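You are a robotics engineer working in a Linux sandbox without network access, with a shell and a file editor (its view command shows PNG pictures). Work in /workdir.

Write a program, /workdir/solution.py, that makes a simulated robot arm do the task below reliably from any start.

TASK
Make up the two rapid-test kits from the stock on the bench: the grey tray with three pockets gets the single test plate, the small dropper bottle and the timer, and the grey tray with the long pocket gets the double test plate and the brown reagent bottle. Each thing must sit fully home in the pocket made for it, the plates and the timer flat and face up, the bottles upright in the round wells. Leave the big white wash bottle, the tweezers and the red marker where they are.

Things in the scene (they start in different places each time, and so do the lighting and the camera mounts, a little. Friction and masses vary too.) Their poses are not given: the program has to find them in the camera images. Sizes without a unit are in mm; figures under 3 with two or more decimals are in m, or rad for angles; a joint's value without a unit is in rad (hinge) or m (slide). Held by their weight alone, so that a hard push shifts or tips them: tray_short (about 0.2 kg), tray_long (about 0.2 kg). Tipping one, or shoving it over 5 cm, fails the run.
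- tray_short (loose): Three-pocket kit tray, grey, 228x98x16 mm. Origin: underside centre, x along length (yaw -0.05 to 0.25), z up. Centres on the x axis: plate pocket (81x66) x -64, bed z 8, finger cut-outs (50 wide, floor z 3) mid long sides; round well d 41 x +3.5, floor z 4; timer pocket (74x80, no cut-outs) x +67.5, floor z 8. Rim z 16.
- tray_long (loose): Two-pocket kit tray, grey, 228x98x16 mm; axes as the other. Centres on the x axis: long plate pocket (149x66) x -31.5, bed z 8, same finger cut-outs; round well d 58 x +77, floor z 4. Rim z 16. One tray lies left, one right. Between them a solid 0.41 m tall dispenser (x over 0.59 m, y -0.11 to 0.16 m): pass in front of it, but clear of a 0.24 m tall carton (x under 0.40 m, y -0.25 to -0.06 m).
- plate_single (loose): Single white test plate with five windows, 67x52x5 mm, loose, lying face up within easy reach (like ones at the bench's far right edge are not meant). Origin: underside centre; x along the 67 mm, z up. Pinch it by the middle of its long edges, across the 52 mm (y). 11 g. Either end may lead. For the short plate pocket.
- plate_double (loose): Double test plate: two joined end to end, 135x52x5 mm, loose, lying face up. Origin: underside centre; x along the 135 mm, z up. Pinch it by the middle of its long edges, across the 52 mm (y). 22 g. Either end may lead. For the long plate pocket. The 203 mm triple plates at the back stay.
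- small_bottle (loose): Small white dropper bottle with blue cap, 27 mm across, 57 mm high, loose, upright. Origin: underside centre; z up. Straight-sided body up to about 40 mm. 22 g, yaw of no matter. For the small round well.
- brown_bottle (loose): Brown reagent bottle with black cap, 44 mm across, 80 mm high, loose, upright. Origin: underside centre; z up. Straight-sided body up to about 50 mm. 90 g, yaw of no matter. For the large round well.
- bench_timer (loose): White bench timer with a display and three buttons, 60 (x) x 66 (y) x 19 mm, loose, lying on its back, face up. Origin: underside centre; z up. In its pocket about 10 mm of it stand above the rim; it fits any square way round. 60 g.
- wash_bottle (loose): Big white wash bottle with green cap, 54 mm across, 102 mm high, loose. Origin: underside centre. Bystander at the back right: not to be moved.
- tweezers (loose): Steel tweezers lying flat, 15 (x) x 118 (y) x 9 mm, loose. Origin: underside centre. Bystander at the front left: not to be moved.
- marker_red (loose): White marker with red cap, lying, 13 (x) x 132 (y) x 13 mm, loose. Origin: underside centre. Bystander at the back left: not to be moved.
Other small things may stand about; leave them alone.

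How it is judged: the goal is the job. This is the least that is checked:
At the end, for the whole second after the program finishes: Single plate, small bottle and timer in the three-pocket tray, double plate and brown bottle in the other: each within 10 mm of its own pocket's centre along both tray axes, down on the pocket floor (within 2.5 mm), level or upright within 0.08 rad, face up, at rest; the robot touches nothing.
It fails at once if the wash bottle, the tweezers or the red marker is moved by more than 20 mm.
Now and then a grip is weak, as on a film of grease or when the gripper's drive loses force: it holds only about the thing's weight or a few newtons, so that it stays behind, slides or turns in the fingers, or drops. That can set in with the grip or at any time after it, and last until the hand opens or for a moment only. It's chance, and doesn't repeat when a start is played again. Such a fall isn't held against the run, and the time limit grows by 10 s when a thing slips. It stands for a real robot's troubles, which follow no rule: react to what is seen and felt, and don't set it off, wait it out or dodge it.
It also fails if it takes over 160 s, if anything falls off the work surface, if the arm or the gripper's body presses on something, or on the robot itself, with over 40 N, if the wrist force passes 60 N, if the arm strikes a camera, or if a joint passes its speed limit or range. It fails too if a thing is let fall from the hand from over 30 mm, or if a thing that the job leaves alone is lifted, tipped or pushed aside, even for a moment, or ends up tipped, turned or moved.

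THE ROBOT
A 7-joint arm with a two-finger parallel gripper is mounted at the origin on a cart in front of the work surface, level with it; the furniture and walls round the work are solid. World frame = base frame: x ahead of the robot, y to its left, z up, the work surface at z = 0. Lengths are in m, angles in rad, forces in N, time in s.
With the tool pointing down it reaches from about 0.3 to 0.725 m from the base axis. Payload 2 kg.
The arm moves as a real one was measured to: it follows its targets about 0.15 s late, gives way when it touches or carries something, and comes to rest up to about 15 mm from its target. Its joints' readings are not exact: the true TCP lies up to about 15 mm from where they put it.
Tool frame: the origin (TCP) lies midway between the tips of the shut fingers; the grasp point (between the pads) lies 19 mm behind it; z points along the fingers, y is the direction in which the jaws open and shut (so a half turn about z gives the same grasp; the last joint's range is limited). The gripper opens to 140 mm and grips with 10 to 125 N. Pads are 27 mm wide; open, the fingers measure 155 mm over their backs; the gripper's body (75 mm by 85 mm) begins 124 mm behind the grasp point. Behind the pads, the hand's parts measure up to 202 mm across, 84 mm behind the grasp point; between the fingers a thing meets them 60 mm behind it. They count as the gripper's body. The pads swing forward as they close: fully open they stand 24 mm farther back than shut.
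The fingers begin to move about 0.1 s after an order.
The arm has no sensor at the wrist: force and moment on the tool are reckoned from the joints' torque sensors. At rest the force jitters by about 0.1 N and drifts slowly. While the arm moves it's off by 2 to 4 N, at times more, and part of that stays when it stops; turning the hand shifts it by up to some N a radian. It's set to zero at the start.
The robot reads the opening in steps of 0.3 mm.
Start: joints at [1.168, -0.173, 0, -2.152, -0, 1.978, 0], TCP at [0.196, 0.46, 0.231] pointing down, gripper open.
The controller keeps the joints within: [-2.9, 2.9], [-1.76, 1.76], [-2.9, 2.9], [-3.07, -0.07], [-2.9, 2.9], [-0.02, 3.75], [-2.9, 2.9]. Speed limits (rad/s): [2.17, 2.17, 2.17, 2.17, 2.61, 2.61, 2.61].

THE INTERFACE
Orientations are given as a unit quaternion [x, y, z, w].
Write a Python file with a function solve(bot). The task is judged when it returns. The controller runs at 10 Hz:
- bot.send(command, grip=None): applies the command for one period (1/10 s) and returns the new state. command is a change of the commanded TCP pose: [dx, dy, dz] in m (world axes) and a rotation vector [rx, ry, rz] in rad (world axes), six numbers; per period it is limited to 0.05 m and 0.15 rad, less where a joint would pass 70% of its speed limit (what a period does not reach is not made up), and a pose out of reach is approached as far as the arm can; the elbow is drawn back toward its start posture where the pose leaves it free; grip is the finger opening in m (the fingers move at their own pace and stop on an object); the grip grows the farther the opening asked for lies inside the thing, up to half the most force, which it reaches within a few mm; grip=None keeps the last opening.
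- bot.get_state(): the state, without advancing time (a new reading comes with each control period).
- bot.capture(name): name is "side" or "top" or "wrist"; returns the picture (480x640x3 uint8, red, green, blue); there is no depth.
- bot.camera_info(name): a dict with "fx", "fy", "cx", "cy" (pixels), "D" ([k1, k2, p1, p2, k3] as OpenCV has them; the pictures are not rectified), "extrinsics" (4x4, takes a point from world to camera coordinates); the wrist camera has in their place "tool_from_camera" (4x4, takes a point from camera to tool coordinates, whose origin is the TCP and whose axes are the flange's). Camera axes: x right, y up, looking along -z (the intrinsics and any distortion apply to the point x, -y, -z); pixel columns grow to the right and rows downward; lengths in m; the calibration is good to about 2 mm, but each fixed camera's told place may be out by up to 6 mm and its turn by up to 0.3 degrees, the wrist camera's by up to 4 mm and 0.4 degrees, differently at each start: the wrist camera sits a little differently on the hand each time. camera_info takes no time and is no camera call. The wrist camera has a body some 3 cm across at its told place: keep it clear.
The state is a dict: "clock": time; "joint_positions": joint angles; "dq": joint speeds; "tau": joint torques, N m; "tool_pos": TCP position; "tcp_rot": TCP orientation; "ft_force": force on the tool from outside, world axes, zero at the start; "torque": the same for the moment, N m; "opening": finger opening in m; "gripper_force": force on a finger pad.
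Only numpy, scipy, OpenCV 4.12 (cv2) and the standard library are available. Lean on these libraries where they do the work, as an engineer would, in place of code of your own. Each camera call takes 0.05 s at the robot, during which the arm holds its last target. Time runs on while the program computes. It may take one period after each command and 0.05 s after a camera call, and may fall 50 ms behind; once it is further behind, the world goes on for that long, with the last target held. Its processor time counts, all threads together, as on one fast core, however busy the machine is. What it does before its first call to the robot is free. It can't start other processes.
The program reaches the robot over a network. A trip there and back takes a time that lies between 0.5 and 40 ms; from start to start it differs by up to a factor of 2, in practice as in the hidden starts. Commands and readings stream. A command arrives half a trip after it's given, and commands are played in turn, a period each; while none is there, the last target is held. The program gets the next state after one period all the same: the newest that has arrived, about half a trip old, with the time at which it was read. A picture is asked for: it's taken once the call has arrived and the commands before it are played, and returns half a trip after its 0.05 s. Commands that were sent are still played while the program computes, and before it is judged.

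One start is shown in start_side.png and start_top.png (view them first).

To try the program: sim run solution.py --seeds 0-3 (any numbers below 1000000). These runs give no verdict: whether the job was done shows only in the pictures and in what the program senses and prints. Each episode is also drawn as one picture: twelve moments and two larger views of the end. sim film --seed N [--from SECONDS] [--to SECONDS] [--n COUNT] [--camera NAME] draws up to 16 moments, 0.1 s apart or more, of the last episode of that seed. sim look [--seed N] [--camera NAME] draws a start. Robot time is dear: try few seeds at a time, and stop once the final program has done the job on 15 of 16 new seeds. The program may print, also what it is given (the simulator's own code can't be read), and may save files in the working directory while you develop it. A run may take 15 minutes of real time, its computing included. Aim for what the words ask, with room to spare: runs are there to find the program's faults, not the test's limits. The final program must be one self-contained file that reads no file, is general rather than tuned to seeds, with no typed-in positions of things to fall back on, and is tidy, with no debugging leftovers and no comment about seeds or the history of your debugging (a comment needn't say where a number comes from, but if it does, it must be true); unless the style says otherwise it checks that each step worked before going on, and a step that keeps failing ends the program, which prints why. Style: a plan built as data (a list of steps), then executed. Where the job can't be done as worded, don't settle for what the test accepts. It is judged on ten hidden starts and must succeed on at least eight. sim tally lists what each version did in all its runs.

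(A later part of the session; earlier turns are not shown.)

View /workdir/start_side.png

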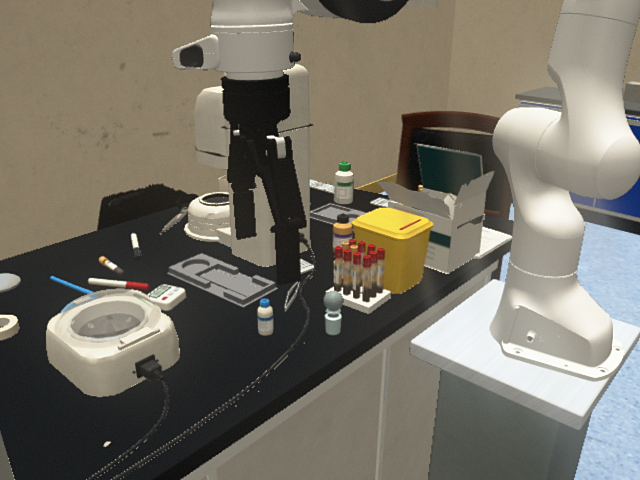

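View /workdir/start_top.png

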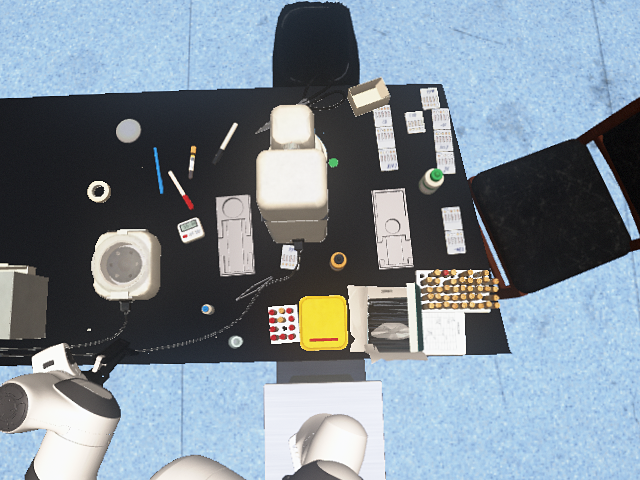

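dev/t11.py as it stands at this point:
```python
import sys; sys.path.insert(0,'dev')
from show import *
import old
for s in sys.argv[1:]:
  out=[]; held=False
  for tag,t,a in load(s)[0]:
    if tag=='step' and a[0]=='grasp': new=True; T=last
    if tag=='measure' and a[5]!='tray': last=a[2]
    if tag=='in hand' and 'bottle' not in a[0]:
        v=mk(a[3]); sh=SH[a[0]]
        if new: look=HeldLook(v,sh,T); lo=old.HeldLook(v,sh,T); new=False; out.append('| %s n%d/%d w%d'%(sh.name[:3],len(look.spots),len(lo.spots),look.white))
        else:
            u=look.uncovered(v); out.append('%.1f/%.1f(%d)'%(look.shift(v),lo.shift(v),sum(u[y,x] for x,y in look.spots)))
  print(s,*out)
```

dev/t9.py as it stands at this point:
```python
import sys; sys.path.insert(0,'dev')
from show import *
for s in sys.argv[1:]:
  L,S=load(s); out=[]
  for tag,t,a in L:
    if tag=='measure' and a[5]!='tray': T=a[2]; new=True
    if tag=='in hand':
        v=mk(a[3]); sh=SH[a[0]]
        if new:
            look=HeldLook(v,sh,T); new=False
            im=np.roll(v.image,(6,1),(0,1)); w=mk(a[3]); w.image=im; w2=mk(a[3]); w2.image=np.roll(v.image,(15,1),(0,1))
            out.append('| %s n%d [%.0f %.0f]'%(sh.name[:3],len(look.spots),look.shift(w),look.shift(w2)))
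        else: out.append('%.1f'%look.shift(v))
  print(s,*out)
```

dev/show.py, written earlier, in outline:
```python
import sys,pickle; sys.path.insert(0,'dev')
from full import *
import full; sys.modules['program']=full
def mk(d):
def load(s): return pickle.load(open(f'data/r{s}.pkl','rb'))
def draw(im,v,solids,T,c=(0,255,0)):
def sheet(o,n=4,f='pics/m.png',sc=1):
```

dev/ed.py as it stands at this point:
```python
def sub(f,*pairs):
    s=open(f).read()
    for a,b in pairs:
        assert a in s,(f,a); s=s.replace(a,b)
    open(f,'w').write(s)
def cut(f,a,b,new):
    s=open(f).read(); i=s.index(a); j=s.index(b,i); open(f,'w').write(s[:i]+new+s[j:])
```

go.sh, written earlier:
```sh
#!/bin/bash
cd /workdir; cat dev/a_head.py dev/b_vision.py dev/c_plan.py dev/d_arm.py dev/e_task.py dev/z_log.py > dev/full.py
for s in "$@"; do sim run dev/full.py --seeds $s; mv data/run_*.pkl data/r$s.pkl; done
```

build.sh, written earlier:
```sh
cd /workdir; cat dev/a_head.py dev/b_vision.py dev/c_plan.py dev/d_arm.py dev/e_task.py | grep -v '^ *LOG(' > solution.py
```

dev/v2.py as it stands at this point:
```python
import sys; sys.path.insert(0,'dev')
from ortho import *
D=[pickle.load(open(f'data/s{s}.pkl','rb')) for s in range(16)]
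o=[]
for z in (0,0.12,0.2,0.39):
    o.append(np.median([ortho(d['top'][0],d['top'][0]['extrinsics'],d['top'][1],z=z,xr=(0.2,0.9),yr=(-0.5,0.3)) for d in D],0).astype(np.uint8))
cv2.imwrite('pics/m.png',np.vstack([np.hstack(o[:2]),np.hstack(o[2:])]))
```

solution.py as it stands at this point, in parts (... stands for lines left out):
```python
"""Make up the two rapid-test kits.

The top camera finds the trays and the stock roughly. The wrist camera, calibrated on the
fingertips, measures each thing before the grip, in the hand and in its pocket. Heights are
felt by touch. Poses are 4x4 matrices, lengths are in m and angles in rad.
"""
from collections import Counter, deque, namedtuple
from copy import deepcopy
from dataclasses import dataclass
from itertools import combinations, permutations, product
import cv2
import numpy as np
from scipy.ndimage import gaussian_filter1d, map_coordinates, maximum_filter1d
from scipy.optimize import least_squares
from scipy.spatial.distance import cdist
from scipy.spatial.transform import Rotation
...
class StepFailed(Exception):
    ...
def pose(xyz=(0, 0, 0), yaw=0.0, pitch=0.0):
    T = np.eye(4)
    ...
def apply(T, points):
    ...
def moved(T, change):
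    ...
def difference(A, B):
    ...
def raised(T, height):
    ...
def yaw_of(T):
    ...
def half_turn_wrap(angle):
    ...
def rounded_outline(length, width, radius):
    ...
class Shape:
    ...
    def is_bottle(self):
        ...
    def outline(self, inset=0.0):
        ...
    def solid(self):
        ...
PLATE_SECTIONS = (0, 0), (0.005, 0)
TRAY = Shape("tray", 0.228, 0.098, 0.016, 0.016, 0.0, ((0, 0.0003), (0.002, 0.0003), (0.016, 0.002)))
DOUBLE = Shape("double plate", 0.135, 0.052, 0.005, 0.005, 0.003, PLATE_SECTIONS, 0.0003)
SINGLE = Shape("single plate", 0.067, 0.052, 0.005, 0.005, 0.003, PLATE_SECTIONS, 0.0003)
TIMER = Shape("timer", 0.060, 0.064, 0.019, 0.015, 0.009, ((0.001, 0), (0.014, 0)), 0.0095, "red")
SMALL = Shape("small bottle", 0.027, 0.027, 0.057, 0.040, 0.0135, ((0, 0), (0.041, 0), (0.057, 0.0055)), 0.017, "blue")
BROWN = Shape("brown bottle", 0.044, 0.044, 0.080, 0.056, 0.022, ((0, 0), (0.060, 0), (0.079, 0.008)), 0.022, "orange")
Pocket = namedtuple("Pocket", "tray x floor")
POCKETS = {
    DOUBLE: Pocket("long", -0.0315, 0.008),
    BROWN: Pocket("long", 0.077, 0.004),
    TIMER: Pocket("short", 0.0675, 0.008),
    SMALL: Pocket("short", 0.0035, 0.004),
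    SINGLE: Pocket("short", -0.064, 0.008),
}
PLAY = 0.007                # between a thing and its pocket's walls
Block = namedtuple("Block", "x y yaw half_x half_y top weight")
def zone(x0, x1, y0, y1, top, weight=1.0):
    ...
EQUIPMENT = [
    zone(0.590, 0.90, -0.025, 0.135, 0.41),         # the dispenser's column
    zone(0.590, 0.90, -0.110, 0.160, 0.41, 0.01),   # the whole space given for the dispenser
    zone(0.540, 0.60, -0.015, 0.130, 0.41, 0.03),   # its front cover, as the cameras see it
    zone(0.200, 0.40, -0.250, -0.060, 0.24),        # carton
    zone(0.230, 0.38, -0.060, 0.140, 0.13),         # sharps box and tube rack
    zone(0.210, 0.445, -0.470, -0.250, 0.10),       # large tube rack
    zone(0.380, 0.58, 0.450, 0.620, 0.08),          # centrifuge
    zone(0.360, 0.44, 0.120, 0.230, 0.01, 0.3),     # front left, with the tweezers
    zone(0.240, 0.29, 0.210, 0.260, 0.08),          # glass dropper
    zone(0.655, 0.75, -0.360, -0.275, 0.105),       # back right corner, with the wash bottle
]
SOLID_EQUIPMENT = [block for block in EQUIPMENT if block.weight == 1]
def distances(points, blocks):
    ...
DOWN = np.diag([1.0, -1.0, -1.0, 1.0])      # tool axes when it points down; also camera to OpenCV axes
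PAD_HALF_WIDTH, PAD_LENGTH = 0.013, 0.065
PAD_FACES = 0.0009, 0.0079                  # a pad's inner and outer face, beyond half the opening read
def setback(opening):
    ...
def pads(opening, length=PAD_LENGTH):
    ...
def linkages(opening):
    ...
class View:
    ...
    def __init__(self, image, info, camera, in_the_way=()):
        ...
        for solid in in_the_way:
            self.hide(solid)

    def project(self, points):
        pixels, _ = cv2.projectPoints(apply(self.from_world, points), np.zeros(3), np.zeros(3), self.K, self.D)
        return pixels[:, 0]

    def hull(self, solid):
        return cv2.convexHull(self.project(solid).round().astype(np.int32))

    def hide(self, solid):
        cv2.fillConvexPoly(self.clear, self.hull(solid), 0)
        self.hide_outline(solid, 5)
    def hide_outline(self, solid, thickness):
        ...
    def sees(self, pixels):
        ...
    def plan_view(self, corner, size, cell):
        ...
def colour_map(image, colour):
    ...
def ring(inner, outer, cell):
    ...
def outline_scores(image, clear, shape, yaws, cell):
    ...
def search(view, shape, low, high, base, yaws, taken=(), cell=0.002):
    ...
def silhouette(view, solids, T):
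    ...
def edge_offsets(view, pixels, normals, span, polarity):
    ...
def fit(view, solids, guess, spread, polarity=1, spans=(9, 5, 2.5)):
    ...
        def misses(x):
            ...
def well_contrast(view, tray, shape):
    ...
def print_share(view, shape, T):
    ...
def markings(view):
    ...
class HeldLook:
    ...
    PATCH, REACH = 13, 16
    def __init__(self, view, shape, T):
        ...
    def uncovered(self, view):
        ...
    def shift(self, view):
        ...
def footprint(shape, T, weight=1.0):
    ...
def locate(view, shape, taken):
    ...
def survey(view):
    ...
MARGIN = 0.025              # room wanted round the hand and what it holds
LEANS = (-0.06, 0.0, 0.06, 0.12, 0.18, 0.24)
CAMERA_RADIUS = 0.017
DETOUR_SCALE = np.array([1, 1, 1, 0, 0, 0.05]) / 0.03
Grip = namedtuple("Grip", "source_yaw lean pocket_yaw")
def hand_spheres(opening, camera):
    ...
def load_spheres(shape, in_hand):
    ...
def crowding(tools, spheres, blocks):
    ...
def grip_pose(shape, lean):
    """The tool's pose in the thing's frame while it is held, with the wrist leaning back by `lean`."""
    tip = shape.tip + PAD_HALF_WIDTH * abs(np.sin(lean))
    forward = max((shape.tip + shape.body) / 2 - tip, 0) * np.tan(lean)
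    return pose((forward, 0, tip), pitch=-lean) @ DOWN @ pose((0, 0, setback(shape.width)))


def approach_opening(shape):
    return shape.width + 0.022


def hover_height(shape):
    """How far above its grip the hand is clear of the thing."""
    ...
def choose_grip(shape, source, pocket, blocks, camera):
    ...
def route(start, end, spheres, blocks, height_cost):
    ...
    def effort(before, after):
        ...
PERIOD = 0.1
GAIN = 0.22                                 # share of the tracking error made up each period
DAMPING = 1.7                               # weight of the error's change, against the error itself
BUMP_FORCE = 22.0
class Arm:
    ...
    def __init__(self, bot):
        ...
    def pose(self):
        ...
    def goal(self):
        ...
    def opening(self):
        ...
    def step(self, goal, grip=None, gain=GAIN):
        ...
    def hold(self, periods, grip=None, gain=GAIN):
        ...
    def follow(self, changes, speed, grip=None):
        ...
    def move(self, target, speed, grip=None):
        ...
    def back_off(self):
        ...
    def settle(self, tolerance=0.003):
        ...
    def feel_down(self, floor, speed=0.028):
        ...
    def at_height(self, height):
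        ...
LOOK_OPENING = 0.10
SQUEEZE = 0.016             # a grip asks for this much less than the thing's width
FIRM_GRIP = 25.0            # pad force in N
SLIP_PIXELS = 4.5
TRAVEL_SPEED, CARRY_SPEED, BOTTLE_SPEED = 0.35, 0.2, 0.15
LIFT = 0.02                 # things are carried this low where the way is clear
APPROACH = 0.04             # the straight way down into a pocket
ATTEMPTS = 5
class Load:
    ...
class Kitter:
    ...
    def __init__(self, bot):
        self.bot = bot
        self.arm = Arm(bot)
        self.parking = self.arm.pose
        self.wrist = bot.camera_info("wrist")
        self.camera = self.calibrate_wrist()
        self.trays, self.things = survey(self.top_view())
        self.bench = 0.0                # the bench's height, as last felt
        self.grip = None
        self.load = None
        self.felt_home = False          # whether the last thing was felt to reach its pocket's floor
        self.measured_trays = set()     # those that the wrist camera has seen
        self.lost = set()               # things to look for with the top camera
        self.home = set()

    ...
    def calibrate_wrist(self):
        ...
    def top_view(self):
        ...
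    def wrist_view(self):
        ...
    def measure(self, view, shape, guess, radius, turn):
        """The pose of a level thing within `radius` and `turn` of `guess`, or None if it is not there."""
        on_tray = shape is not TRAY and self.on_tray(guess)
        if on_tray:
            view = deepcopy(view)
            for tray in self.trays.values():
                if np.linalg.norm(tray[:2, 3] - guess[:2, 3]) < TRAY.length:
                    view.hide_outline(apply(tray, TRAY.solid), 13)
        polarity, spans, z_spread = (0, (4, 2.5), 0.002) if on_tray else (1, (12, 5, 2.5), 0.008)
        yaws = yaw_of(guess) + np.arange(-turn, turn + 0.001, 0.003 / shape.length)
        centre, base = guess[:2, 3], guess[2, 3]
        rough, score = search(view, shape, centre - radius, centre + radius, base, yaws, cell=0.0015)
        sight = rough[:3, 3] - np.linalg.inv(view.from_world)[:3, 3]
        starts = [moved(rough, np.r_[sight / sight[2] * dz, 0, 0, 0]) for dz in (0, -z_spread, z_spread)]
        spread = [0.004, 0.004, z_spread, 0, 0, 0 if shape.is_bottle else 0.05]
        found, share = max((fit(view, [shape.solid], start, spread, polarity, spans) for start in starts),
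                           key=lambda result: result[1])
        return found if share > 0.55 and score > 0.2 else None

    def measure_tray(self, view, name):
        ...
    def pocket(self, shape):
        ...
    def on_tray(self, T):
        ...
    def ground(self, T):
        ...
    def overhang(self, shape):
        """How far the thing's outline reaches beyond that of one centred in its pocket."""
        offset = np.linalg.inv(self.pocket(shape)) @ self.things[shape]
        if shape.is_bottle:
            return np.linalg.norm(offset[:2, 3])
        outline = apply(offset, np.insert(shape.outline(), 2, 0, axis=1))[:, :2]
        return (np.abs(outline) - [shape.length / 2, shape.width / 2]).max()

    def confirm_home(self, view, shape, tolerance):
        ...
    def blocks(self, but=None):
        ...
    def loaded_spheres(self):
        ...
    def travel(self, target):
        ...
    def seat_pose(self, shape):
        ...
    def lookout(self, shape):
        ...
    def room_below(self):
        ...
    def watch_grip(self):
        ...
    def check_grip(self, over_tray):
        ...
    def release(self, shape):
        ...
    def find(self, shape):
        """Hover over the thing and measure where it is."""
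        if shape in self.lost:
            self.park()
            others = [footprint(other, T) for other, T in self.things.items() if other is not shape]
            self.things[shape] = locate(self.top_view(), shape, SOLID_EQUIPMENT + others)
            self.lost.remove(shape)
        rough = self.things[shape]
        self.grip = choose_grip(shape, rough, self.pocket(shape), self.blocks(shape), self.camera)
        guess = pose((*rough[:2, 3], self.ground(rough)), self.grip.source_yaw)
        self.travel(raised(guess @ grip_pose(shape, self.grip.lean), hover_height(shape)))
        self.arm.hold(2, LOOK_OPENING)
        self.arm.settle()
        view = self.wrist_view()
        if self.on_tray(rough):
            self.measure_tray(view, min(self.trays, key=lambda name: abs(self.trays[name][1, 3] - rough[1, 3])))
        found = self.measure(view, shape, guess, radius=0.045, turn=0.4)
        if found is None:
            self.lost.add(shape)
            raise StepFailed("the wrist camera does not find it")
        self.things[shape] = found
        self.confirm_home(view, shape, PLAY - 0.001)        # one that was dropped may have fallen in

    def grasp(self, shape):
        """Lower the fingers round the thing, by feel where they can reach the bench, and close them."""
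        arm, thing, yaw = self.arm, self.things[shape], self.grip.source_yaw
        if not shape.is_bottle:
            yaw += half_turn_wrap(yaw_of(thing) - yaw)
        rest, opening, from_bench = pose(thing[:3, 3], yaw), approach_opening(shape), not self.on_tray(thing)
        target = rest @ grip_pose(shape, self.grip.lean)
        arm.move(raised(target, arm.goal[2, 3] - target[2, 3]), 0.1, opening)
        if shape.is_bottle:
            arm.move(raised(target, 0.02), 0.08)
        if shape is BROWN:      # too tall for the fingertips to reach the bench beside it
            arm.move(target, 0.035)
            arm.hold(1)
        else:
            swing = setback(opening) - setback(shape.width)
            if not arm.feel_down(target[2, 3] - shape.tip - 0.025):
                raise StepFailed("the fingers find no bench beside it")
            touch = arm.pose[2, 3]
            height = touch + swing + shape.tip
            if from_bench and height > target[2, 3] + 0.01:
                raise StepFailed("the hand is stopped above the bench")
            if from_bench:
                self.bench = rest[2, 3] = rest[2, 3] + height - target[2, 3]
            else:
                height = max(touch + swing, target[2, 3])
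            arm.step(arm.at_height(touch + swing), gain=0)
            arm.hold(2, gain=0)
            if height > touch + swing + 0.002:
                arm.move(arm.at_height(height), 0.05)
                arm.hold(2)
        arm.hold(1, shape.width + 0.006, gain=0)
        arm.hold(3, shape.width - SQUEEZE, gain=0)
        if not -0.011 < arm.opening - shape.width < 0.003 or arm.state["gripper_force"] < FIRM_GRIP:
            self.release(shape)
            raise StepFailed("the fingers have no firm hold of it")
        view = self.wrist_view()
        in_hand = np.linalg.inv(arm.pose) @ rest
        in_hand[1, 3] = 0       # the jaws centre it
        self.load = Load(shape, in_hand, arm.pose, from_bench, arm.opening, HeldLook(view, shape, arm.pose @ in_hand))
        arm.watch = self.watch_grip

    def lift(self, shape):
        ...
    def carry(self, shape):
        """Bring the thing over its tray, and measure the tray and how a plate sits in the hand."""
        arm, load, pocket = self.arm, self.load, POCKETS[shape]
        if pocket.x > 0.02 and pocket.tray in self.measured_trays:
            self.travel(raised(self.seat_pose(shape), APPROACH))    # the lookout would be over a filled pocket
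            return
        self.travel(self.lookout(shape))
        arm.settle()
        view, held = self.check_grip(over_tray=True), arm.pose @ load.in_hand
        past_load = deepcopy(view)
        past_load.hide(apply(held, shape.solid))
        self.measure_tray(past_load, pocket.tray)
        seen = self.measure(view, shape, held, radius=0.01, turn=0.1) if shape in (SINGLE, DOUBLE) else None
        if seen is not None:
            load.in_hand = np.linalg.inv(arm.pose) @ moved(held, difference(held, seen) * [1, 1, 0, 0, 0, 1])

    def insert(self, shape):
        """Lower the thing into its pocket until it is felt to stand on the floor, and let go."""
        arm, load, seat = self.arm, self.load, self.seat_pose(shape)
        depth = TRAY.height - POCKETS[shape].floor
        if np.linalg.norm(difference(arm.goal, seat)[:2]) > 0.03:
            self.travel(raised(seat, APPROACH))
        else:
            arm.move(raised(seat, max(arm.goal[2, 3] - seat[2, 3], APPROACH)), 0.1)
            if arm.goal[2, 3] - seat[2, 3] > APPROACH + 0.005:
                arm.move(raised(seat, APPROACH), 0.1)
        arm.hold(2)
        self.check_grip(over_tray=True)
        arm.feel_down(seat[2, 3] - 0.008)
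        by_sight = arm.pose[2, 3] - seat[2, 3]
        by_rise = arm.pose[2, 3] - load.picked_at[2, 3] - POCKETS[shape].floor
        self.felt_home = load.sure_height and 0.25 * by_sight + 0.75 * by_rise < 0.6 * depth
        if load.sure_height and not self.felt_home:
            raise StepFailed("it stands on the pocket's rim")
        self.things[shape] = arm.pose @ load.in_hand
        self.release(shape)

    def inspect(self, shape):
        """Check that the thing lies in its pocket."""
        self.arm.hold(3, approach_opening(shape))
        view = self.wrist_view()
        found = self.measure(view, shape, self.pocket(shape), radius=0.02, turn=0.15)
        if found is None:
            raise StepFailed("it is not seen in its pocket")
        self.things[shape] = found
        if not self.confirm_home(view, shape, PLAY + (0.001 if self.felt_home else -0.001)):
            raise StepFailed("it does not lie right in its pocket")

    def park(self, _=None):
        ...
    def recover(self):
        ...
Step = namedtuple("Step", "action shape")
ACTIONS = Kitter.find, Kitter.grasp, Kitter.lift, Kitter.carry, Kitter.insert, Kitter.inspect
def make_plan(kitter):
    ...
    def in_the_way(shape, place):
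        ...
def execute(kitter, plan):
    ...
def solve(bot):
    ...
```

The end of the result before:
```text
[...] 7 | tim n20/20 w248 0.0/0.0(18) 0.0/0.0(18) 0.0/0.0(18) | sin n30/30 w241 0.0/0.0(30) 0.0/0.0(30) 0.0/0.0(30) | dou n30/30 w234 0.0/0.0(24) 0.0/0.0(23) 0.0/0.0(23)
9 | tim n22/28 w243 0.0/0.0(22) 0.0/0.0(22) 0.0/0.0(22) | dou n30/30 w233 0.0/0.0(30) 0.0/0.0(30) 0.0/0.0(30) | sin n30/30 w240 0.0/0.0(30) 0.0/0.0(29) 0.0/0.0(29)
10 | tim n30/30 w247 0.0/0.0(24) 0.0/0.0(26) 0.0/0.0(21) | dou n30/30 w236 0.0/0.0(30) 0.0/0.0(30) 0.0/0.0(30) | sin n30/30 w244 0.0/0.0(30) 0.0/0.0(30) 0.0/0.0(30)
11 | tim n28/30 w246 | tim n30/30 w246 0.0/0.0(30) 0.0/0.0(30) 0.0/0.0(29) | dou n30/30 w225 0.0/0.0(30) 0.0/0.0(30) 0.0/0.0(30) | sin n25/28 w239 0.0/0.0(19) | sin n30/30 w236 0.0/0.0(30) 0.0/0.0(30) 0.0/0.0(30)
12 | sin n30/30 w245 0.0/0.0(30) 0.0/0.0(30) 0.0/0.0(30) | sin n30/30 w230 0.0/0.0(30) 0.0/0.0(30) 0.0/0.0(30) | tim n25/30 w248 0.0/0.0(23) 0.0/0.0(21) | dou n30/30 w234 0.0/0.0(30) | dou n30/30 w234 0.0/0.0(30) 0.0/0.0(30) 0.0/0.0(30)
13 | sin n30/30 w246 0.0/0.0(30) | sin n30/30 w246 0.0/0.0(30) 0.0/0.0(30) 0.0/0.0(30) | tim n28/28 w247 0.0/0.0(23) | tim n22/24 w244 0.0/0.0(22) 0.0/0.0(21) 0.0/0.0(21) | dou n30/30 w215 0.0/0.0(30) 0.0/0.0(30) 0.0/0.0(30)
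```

```bash
cd /workdir; sed -i 's/30, 0.03, 5, mask/30, 0.01, 5, mask/' dev/b_vision.py; dev/go.sh; python3 dev/t11.py 100 5 7 11 13 | cut -c1-230; python3 dev/t9.py 4 6 9 10| cut -c1-250; sh dev/build.sh; md5sum solution.py; sim run solution.py --seeds 200-203 | tee data/f1.txt | grep -v "in its pocket"; grep -o "[0-9]* mm off" data/f1.txt | sort | uniq -c
```

```text
100 | dou n30/30 w232 0.0/0.0(30) 0.0/0.0(30) 0.0/0.0(30) | sin n16/28 w247 0.0/11.1(15) 0.0/13.4(16) 0.0/13.8(16) | tim n30/30 w243 0.0/0.0(30) 0.0/0.0(30)
5 | tim n26/24 w247 0.0/0.0(24) 0.0/0.0(21) 0.0/0.0(21) | dou n30/30 w234 0.0/0.0(23) 0.0/0.0(23) 0.0/0.0(30) | sin n30/30 w235 0.0/0.0(30) 0.0/0.0(30) 0.0/0.0(30)
7 | tim n30/20 w248 0.0/0.0(25) 0.0/0.0(25) 0.0/0.0(25) | sin n30/30 w241 0.0/0.0(30) 0.0/0.0(30) 0.0/0.0(30) | dou n30/30 w234 0.0/0.0(24) 0.0/0.0(23) 0.0/0.0(23)
11 | tim n30/30 w246 | tim n30/30 w246 0.0/0.0(30) 0.0/0.0(30) 0.0/0.0(29) | dou n30/30 w225 0.0/0.0(30) 0.0/0.0(30) 0.0/0.0(30) | sin n30/28 w239 0.0/0.0(24) | sin n30/30 w236 0.0/0.0(30) 0.0/0.0(30) 0.0/0.0(30)
13 | sin n30/30 w246 0.0/0.0(30) | sin n30/30 w246 0.0/0.0(30) 0.0/0.0(30) 0.0/0.0(30) | tim n30/28 w247 0.0/0.0(25) | tim n30/24 w244 0.0/0.0(30) 0.0/0.0(29) 0.0/0.0(29) | dou n30/30 w215 0.0/0.0(30) 0.0/0.0(30) 0.0/0.0(30)
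4 | bro n30 [6 15] 0.0 0.0 0.0 | dou n30 [6 15] 0.0 0.0 0.0 | dou n30 [6 15] 0.0 0.0 0.0 | tim n30 [6 15] 0.0 0.0 0.0 | sma n13 [6 15] 1.4 2.2 2.2 | sin n30 [6 15] 0.0 0.0 0.0
6 | tim n30 [6 15] 0.0 0.0 0.0 | bro n30 [6 15] 0.0 0.0 0.0 | dou n30 [6 15] 0.0 0.0 0.0 | sma n11 [6 15] 2.2 2.2 2.2 | sin n30 [6 15] 0.0 0.0 0.0
9 | bro n30 [6 15] 0.0 0.0 0.0 | tim n30 [6 15] 0.0 0.0 0.0 | dou n30 [6 15] 0.0 0.0 0.0 | sin n30 [6 15] 0.0 0.0 0.0 | sma n23 [6 15] 0.0 0.0 0.0
10 | tim n30 [6 15] 0.0 0.0 0.0 | bro n30 [6 15] 0.0 0.0 0.0 | dou n30 [6 15] 0.0 0.0 0.0 | sin n30 [6 15] 0.0 0.0 0.0 | sma n11 [6 15] 0.0 0.0 0.0
68130f9f36ff28efb0974f4031e6012b  solution.py
seed 200: ran (78.01 s, 4.36 s of it while the program computed)
  peaks (forces smoothed over 0.04 s; joint_speed as a share of its limit): {'wrist_N': 13.35, 'joint_speed': 0.43}
  printed:
    Both kits are made up.
seed 201: ran (79.88 s, 4.48 s of it while the program computed)
  peaks (forces smoothed over 0.04 s; joint_speed as a share of its limit): {'wrist_N': 16.22, 'joint_speed': 0.47}
  printed:
    Both kits are made up.
seed 202: ran (87.77 s, 4.32 s of it while the program computed)
  peaks (forces smoothed over 0.04 s; joint_speed as a share of its limit): {'wrist_N': 12.15, 'joint_speed': 0.44}
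  printed:
    carry single plate: the grip has gone weak
    Both kits are made up.
seed 203: ran (87.68 s, 4.45 s of it while the program computed)
  peaks (forces smoothed over 0.04 s; joint_speed as a share of its limit): {'wrist_N': 13.0, 'joint_speed': 0.41}
  printed:
    Both kits are made up.
seed 200 drawn, picture: /workdir/pics/film_48_200.png
seed 201 drawn, picture: /workdir/pics/film_48_201.png
seed 202 drawn, picture: /workdir/pics/film_48_202.png
seed 203 drawn, picture: /workdir/pics/film_48_203.png
4 run
      1 0 mm off
      6 1 mm off
     10 2 mm off
      1 3 mm off
      1 4 mm off
      1 7 mm off
```

```bash
cd /workdir; grep -E "^seed .*ran|[4-9] mm" data/f1.txt; sim run solution.py --seeds 204-209 | tee data/f2.txt | grep -vE "[0-3] mm off|drawn|printed"; cat > dev/ends.py <<'E'
import sys,glob,cv2,numpy as np
o=[]
for s in sys.argv[1:]:
    f=sorted(glob.glob(f'pics/film_*_{s}.png'),key=lambda f:int(f.split('_')[1]))[-1]; im=cv2.imread(f)[675:,600:]
    c=cv2.resize(im[130:300,140:440],None,fx=2.1,fy=2.1,interpolation=cv2.INTER_CUBIC); cv2.putText(c,s,(5,20),0,.7,(0,255,255),2); o.append(c)
o+=[o[0]*0]*(-len(o)%3); cv2.imwrite('pics/m.png',np.vstack([np.hstack(o[i:i+3]) for i in range(0,len(o),3)]))
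E
python3 dev/ends.py $(seq 200 209)
```

View /workdir/pics/m.png

```text
seed 200: ran (78.01 s, 4.36 s of it while the program computed)
seed 201: ran (79.88 s, 4.48 s of it while the program computed)
    small bottle: in its pocket, 4 mm off centre
seed 202: ran (87.77 s, 4.32 s of it while the program computed)
seed 203: ran (87.68 s, 4.45 s of it while the program computed)
    small bottle: in its pocket, 7 mm off centre
seed 204: ran (85.56 s, 4.67 s of it while the program computed)
  peaks (forces smoothed over 0.04 s; joint_speed as a share of its limit): {'wrist_N': 14.17, 'joint_speed': 0.4}
    Both kits are made up.
seed 205: ran (87.98 s, 4.6 s of it while the program computed)
  peaks (forces smoothed over 0.04 s; joint_speed as a share of its limit): {'wrist_N': 16.7, 'joint_speed': 0.4}
    brown bottle: in its pocket, 4 mm off centre
    lift double plate: the grip has gone weak
    small bottle: in its pocket, 4 mm off centre
    Both kits are made up.
seed 206: ran (91.57 s, 4.51 s of it while the program computed)
  peaks (forces smoothed over 0.04 s; joint_speed as a share of its limit): {'wrist_N': 16.76, 'joint_speed': 0.49}
    carry timer: it slipped from the grip
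    Both kits are made up.
seed 207: ran (82.37 s, 4.67 s of it while the program computed)
  peaks (forces smoothed over 0.04 s; joint_speed as a share of its limit): {'wrist_N': 14.45, 'joint_speed': 0.4}
    brown bottle: in its pocket, 6 mm off centre
    timer: in its pocket, 4 mm off centre
    Both kits are made up.
seed 208: ran (85.03 s, 4.48 s of it while the program computed)
  peaks (forces smoothed over 0.04 s; joint_speed as a share of its limit): {'wrist_N': 16.69, 'joint_speed': 0.74}
    Both kits are made up.
seed 209: ran (99.59 s, 4.85 s of it while the program computed)
  peaks (forces smoothed over 0.04 s; joint_speed as a share of its limit): {'wrist_N': 18.67, 'joint_speed': 0.62}
    lift small bottle: the grip has gone weak
    brown bottle: in its pocket, 4 mm off centre
    Both kits are made up.
6 run
```

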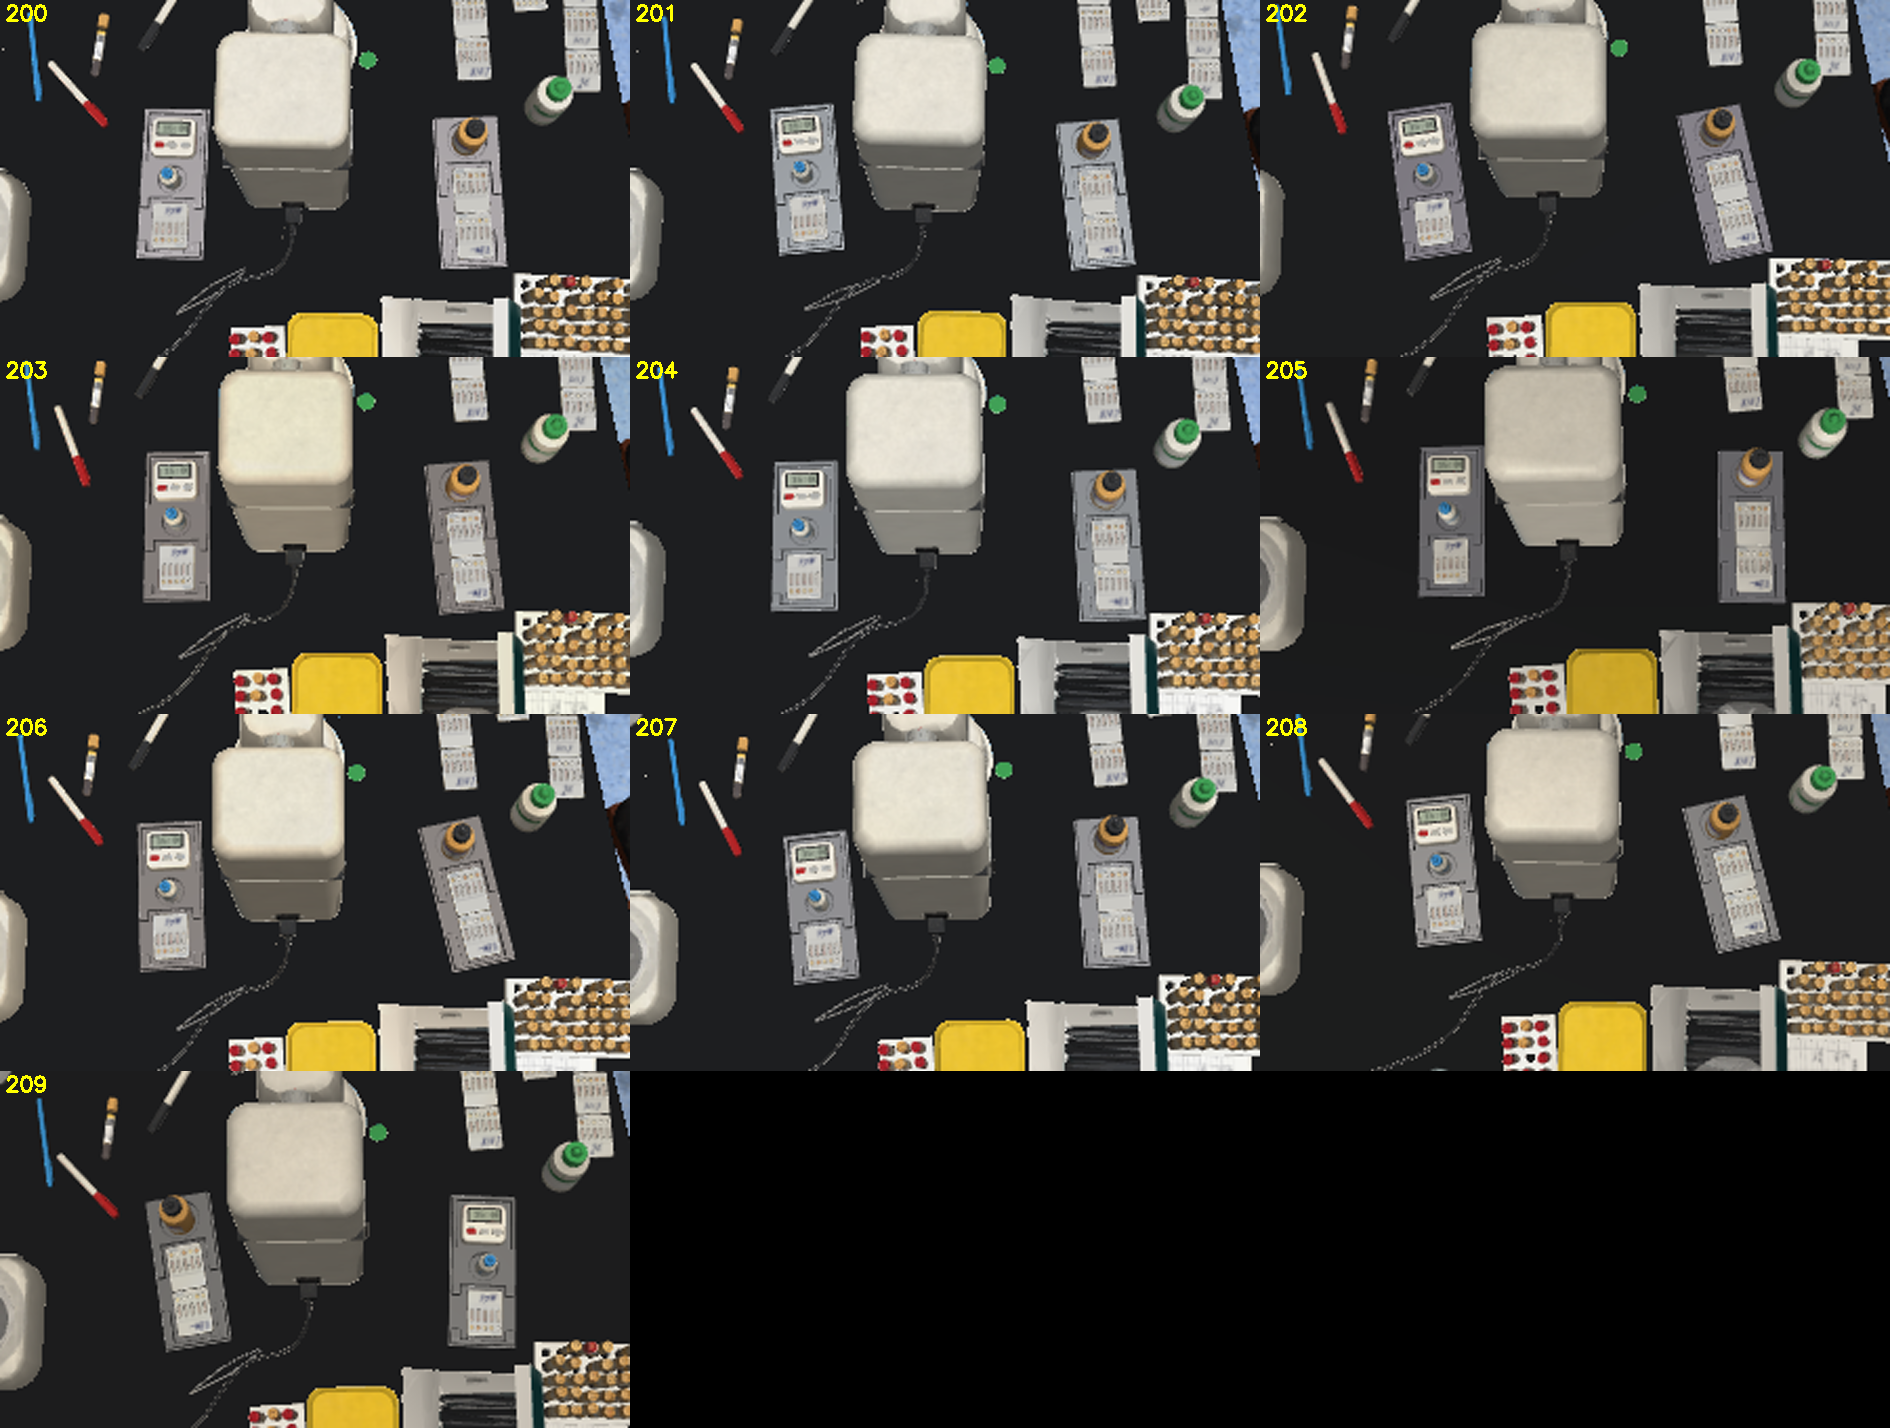

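```bash
cd /workdir; cat > dev/t12.py <<'E'
import sys; sys.path.insert(0,'dev')
from show import *
np.set_printoptions(precision=1,suppress=True,linewidth=200)
for name in ('small bottle','brown bottle'):
 sh=SH[name]
 for s in (7,9,10,11,12,13,100):
  cur=None
  for tag,t,a in load(s)[0]:
    if tag=='step': cur=a[:2]
    if not cur or cur[1]!=name: continue
    if tag=='measure' and cur[0]=='find': v0,T0=mk(a[4]),a[2]; dz=None
    if tag=='touch': dz=a[0]
    if tag=='measure' and a[5]=='tray': tr=a[2]
    if tag=='seat' and dz is None: dz=a[2]-a[1]
    if tag=='measure' and cur[0]=='inspect':
        sight=T0[:3,3]-np.linalg.inv(v0.from_world)[:3,3]; sl=np.r_[sight/sight[2]*dz,0,0,0]
        F,q=fit(v0,[sh.solid],moved(T0,sl),[.004,.004,0,0,0,0],1,(5,2.5))
        G,q2=fit(mk(a[4]),[sh.solid],moved(a[3],np.r_[(a[2]-a[3])[:2,3],0,0,0,0]),[.004,.004,0,0,0,0],0,(4,2.5))
        print(name,s,'dz %.1f'%(dz*1e3),'along sight',sl[:2]*1e3,'refit',(F-T0)[:2,3]*1e3,'| final',(a[2]-a[3])[:3,3]*1e3,'z fixed',(G-a[3])[:2,3]*1e3,'q%.2f %.2f'%(a[1],q2))
E
python3 dev/t12.py
```

```text
small bottle 7 dz -2.7 along sight [ 1.  -0.4] refit [ 1.2 -0.5] | final [ 0.3 -0.8  1.4] z fixed [ 0.8 -0.7] q0.95 0.97
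small bottle 9 dz -6.0 along sight [2.  0.4] refit [2.2 0.3] | final [ 1.9 -1.  -1.7] z fixed [ 1.5 -1.2] q0.84 0.78
small bottle 10 dz -5.2 along sight [2.3 0.2] refit [2.1 0.3] | final [ 2.9 -0.7  2.1] z fixed [ 3.8 -0.6] q0.91 0.85
small bottle 12 dz -1.8 along sight [0.7 0.1] refit [0.8 0.1] | final [-0.3 -0.8  3.1] z fixed [ 0.1 -1.3] q0.76 0.76
small bottle 13 dz -5.8 along sight [2.  0.5] refit [2.2 0.7] | final [ 2.6 -1.5  2.1] z fixed [ 3.6 -1.3] q0.74 0.69
small bottle 100 dz -4.2 along sight [1.9 0.5] refit [2.1 0.6] | final [ 2.9  1.1 -0.1] z fixed [2.9 1.1] q0.98 0.97
brown bottle 7 dz -2.9 along sight [0.7 0. ] refit [ 0.8 -0.1] | final [ 5.8  1.8 -2.2] z fixed [6.  1.8] q0.59 0.57
brown bottle 9 dz -4.6 along sight [ 1.5 -0.2] refit [ 1.9 -0.3] | final [ 1.8 -0.9  4.5] z fixed [ 3.5 -0.5] q0.78 0.78
brown bottle 10 dz -8.3 along sight [2.9 0.4] refit [3.2 0.2] | final [ 3.4 -1.7 -1.1] z fixed [ 3.8 -1.9] q0.78 0.78
brown bottle 11 dz 0.3 along sight [-0.1 -0. ] refit [-0.1 -0. ] | final [-0.9 -1.   1.8] z fixed [-0.4 -0.8] q0.99 0.99
brown bottle 12 dz 1.2 along sight [-0.4 -0.1] refit [-0.5 -0.1] | final [-0.   0.3  0.7] z fixed [0.2 0.3] q0.88 0.88
brown bottle 13 dz -4.3 along sight [1.4 0.2] refit [1.5 0. ] | final [ 4.6  0.1 -1.4] z fixed [4.1 0. ] q0.83 0.79
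brown bottle 100 dz -0.3 along sight [ 0.1 -0. ] refit [ 0.1 -0. ] | final [-0.2 -2.   1.6] z fixed [ 0.2 -2. ] q0.98 0.93
```

```bash
cd /workdir; python3 - <<'E'
import sys; sys.path.insert(0,'dev')
from ed import *
sub('dev/b_vision.py',("    def hull(self, solid):",'''    def at_level(self, T, z):
        """T moved along the line of sight to the height z."""
        sight = T[:3, 3] - np.linalg.inv(self.from_world)[:3, 3]
        return pose(sight * (z - T[2, 3]) / sight[2]) @ T

    def hull(self, solid):'''))
sub('dev/e_task.py',("""        sight = rough[:3, 3] - np.linalg.inv(view.from_world)[:3, 3]
        starts = [moved(rough, np.r_[sight / sight[2] * dz, 0, 0, 0]) for dz in (0, -z_spread, z_spread)]
""","        starts = [view.at_level(rough, base + dz) for dz in (0, -z_spread, z_spread)]\n"),
("        self.grip = None\n","        self.found_in = None            # the view in which the present thing was measured\n        self.grip = None\n"),
("        self.things[shape] = found\n        self.confirm_home(","        self.things[shape], self.found_in = found, view\n        self.confirm_home("),
("                self.bench = rest[2, 3] = rest[2, 3] + height - target[2, 3]\n","                self.bench = rest[2, 3] + height - target[2, 3]\n                rest = self.found_in.at_level(rest, self.bench)\n"),
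("""        in_hand = np.linalg.inv(arm.pose) @ rest
        in_hand[1, 3] = 0       # the jaws centre it
""","        in_hand = between_jaws(arm.pose, rest)\n"),
("""        arm, load, seat = self.arm, self.load, self.seat_pose(shape)
        depth = TRAY.height - POCKETS[shape].floor
""","""        arm, load, pocket = self.arm, self.load, POCKETS[shape]
        if shape is BROWN and load.sure_height:     # the bench was not felt beside it, but the tray shows its height
            rest = self.found_in.at_level(load.picked_at @ load.in_hand, self.trays[pocket.tray][2, 3])
            load.in_hand = between_jaws(load.picked_at, rest)
        seat, depth = self.seat_pose(shape), TRAY.height - pocket.floor
"""),
("load.picked_at[2, 3] - POCKETS[shape].floor","load.picked_at[2, 3] - pocket.floor"))
sub('dev/c_plan.py',("def approach_opening",'''def between_jaws(tool, T):
    """The pose in tool coordinates of a thing gripped at T; the jaws centre it as they close."""
    in_hand = np.linalg.inv(tool) @ T
    in_hand[1, 3] = 0
    return in_hand


def approach_opening'''))
E
sh dev/build.sh; dev/go.sh; awk 'length>120' solution.py; md5sum solution.py; sim run solution.py --seeds 300-305 | tee data/g1.txt | grep -vE "[0-3] mm off|drawn|printed";  grep -o "[0-9]* mm off" data/g1.txt | sort | uniq -c
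```

```text
4c91eae3b04adb15dbf0eeb8757368c4  solution.py
seed 300: ran (96.17 s, 4.86 s of it while the program computed)
  peaks (forces smoothed over 0.04 s; joint_speed as a share of its limit): {'wrist_N': 16.3, 'joint_speed': 0.53}
    Both kits are made up.
seed 301: ran (94.57 s, 4.62 s of it while the program computed)
  peaks (forces smoothed over 0.04 s; joint_speed as a share of its limit): {'wrist_N': 19.16, 'joint_speed': 0.52}
    brown bottle: in its pocket, 5 mm off centre
    Both kits are made up.
seed 302: ran (91.95 s, 4.97 s of it while the program computed)
  peaks (forces smoothed over 0.04 s; joint_speed as a share of its limit): {'wrist_N': 17.34, 'joint_speed': 0.62}
    Both kits are made up.
seed 303: ran (90.21 s, 4.72 s of it while the program computed)
  peaks (forces smoothed over 0.04 s; joint_speed as a share of its limit): {'wrist_N': 15.39, 'joint_speed': 0.56}
    Both kits are made up.
seed 304: ran (84.27 s, 3.96 s of it while the program computed)
  peaks (forces smoothed over 0.04 s; joint_speed as a share of its limit): {'wrist_N': 13.9, 'joint_speed': 0.42}
    Both kits are made up.
seed 305: ran (108.96 s, 5.01 s of it while the program computed)
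  peaks (forces smoothed over 0.04 s; joint_speed as a share of its limit): {'wrist_N': 21.29, 'joint_speed': 0.6}
    carry double plate: it slipped from the grip
    lift single plate: the grip has gone weak
    Both kits are made up.
6 run
      5 0 mm off
     12 1 mm off
     10 2 mm off
      2 3 mm off
      1 5 mm off
```

```bash
cd /workdir; (sim run solution.py --seeds 306-310; sim run solution.py --seeds 311-315) | tee data/g2.txt | grep -vE "[0-3] mm off|drawn|printed"; cat data/g1.txt data/g2.txt | grep -o "[0-9]* mm off" | sort | uniq -c; python3 dev/ends.py $(seq 300 315)
```

View /workdir/pics/m.png

```text
seed 306: ran (93.57 s, 4.38 s of it while the program computed)
  peaks (forces smoothed over 0.04 s; joint_speed as a share of its limit): {'wrist_N': 15.99, 'joint_speed': 0.7}
    Both kits are made up.
seed 307: ran (99.23 s, 4.13 s of it while the program computed)
  peaks (forces smoothed over 0.04 s; joint_speed as a share of its limit): {'wrist_N': 15.43, 'joint_speed': 0.63}
    timer: in its pocket, 4 mm off centre
    lift brown bottle: the grip has gone weak
    lift brown bottle: the grip has gone weak
    Both kits are made up.
seed 308: ran (90.65 s, 4.47 s of it while the program computed)
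  peaks (forces smoothed over 0.04 s; joint_speed as a share of its limit): {'wrist_N': 13.25, 'joint_speed': 0.44}
    Both kits are made up.
seed 309: ran (84.98 s, 4.35 s of it while the program computed)
  peaks (forces smoothed over 0.04 s; joint_speed as a share of its limit): {'wrist_N': 14.94, 'joint_speed': 0.45}
    Both kits are made up.
seed 310: ran (88.91 s, 4.33 s of it while the program computed)
  peaks (forces smoothed over 0.04 s; joint_speed as a share of its limit): {'wrist_N': 17.5, 'joint_speed': 0.54}
    lift small bottle: the grip has gone weak
    Both kits are made up.
5 run
seed 311: ran (85.03 s, 4.43 s of it while the program computed)
  peaks (forces smoothed over 0.04 s; joint_speed as a share of its limit): {'wrist_N': 17.25, 'joint_speed': 0.62}
    brown bottle: in its pocket, 4 mm off centre
    Both kits are made up.
seed 312: ran (103.31 s, 4.74 s of it while the program computed)
  peaks (forces smoothed over 0.04 s; joint_speed as a share of its limit): {'wrist_N': 34.69, 'joint_speed': 0.42}
    carry timer: the hand bumped into something
    Both kits are made up.
seed 313: ran (85.79 s, 4.43 s of it while the program computed)
  peaks (forces smoothed over 0.04 s; joint_speed as a share of its limit): {'wrist_N': 20.74, 'joint_speed': 0.66}
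    Both kits are made up.
seed 314: ran (84.06 s, 4.56 s of it while the program computed)
  peaks (forces smoothed over 0.04 s; joint_speed as a share of its limit): {'wrist_N': 12.89, 'joint_speed': 0.48}
    brown bottle: in its pocket, 4 mm off centre
    Both kits are made up.
seed 315: ran (111.08 s, 5.17 s of it while the program computed)
  peaks (forces smoothed over 0.04 s; joint_speed as a share of its limit): {'wrist_N': 23.14, 'joint_speed': 0.71}
    carry timer: it slipped from the grip
    insert double plate: it stands on the pocket's rim
    double plate: in its pocket, 4 mm off centre
    Both kits are made up.
5 run
      9 0 mm off
     34 1 mm off
     25 2 mm off
      7 3 mm off
      4 4 mm off
      1 5 mm off
```

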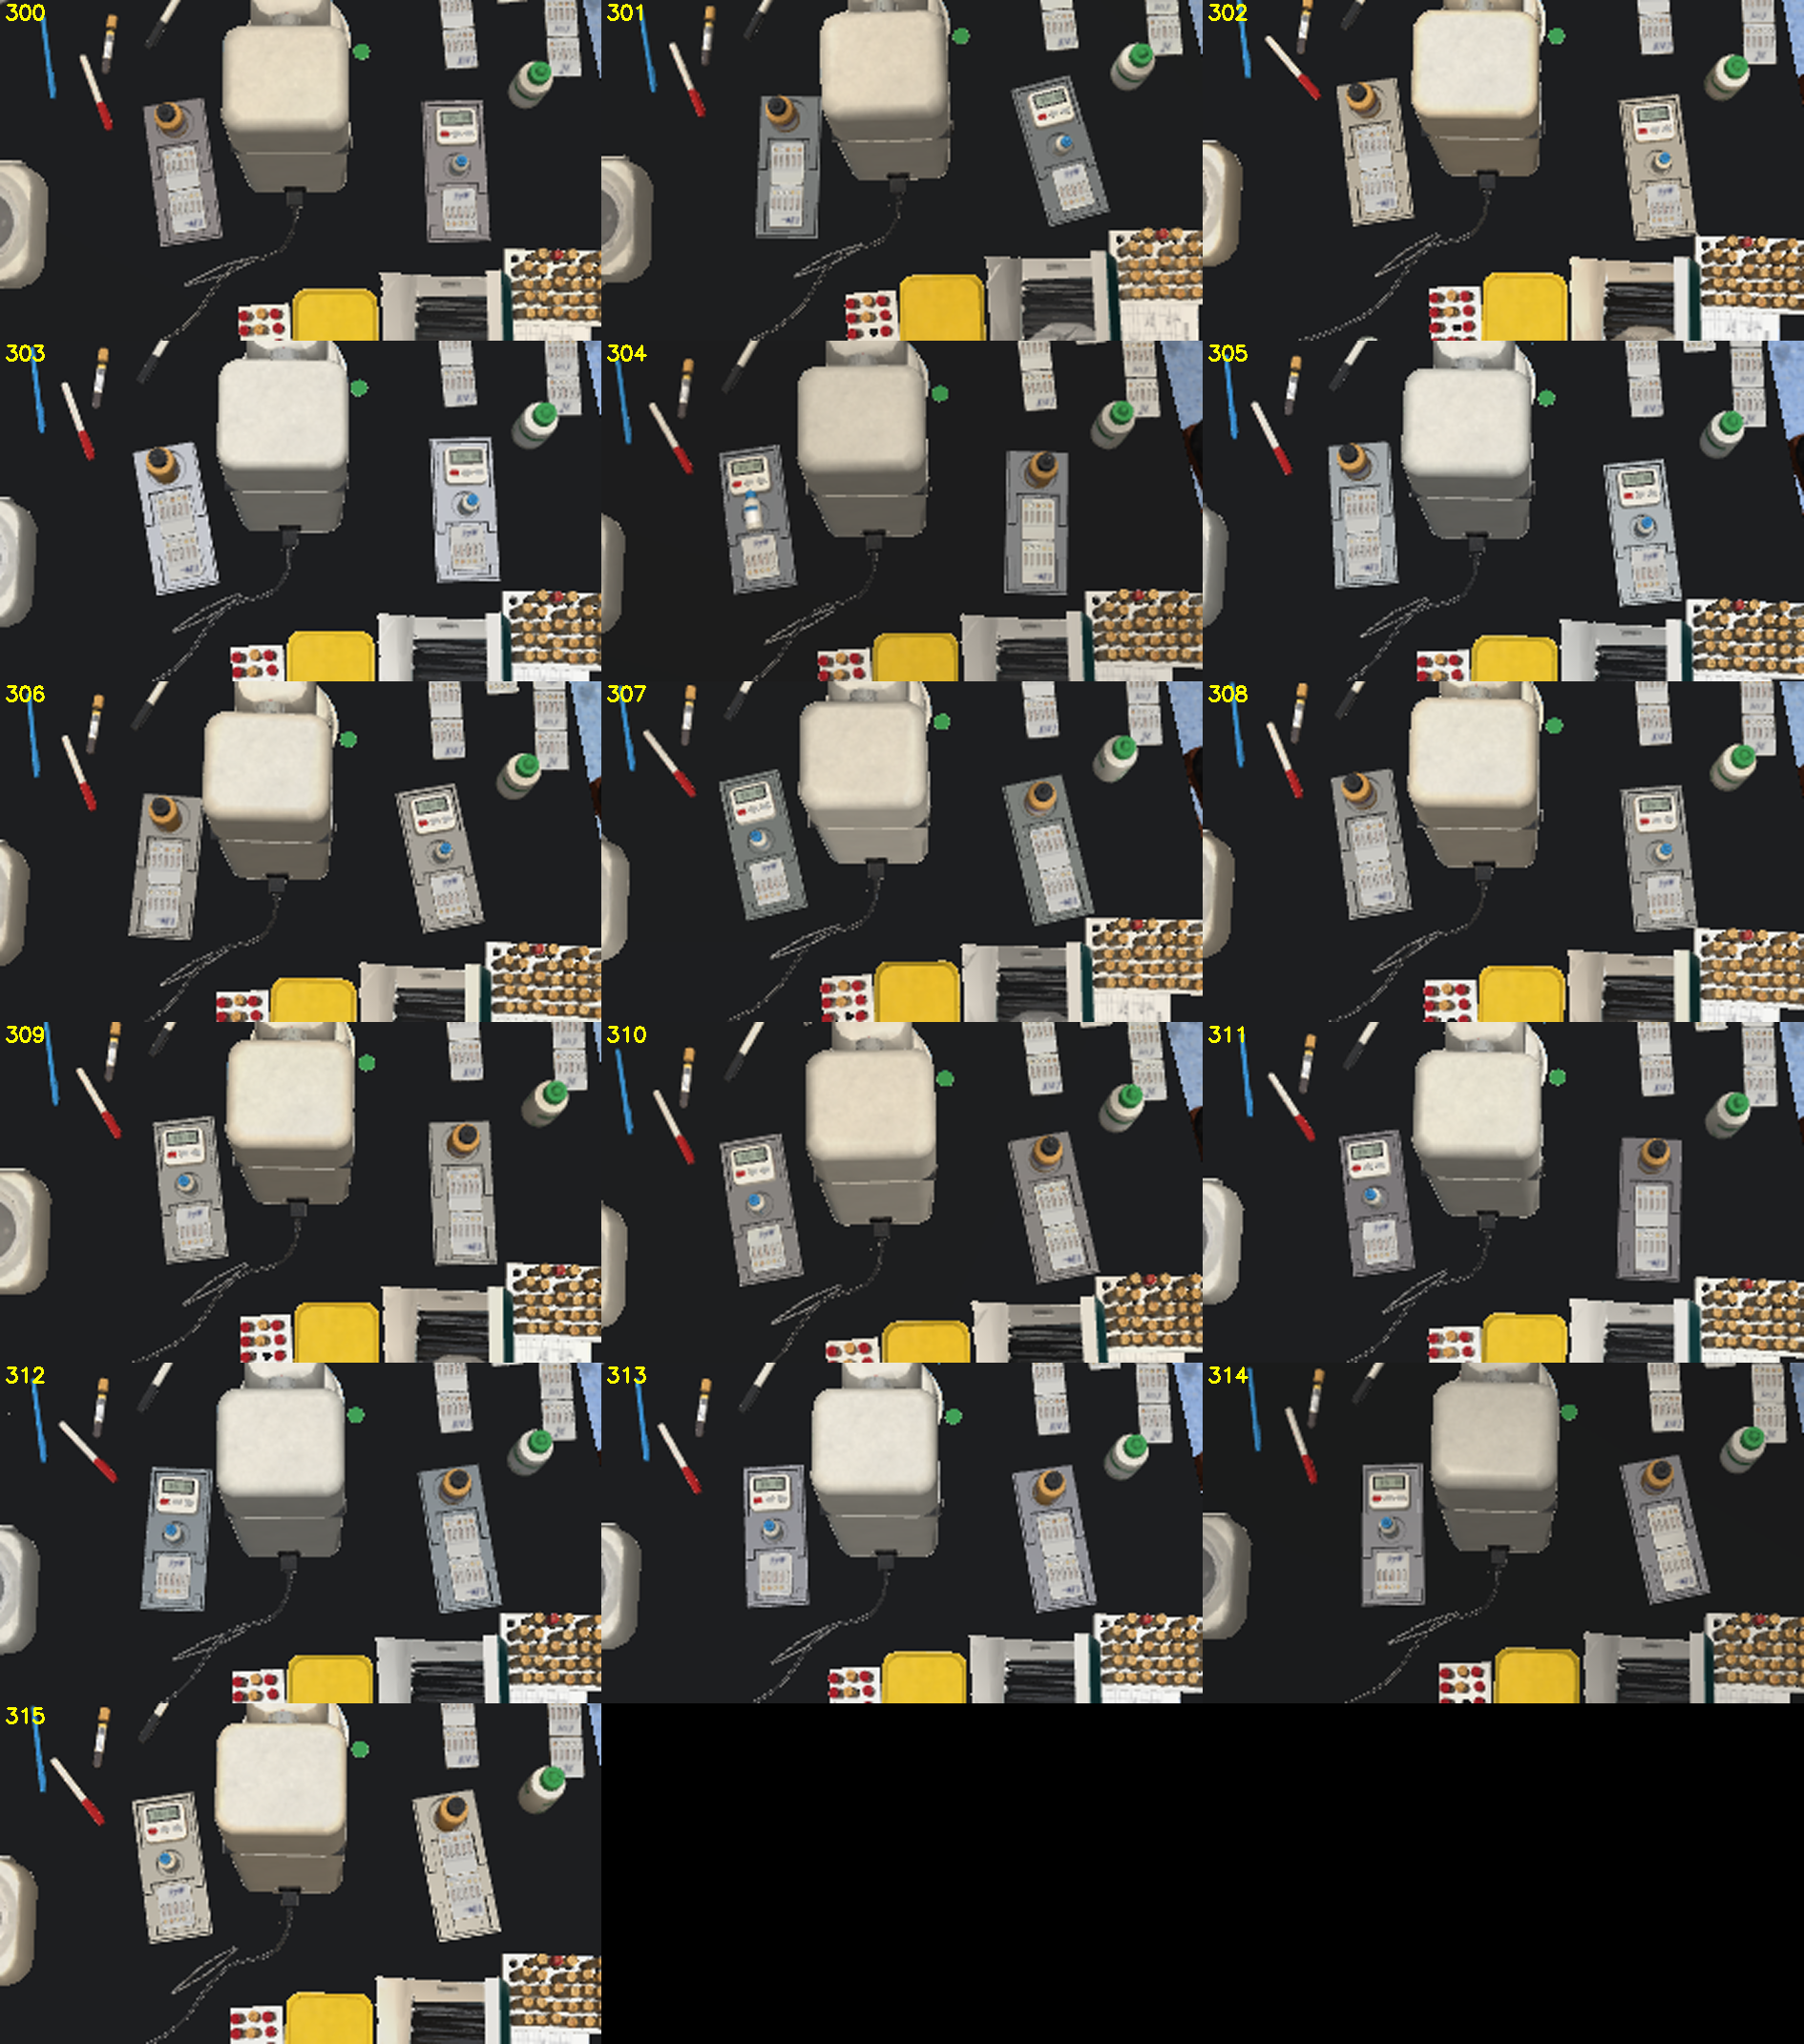

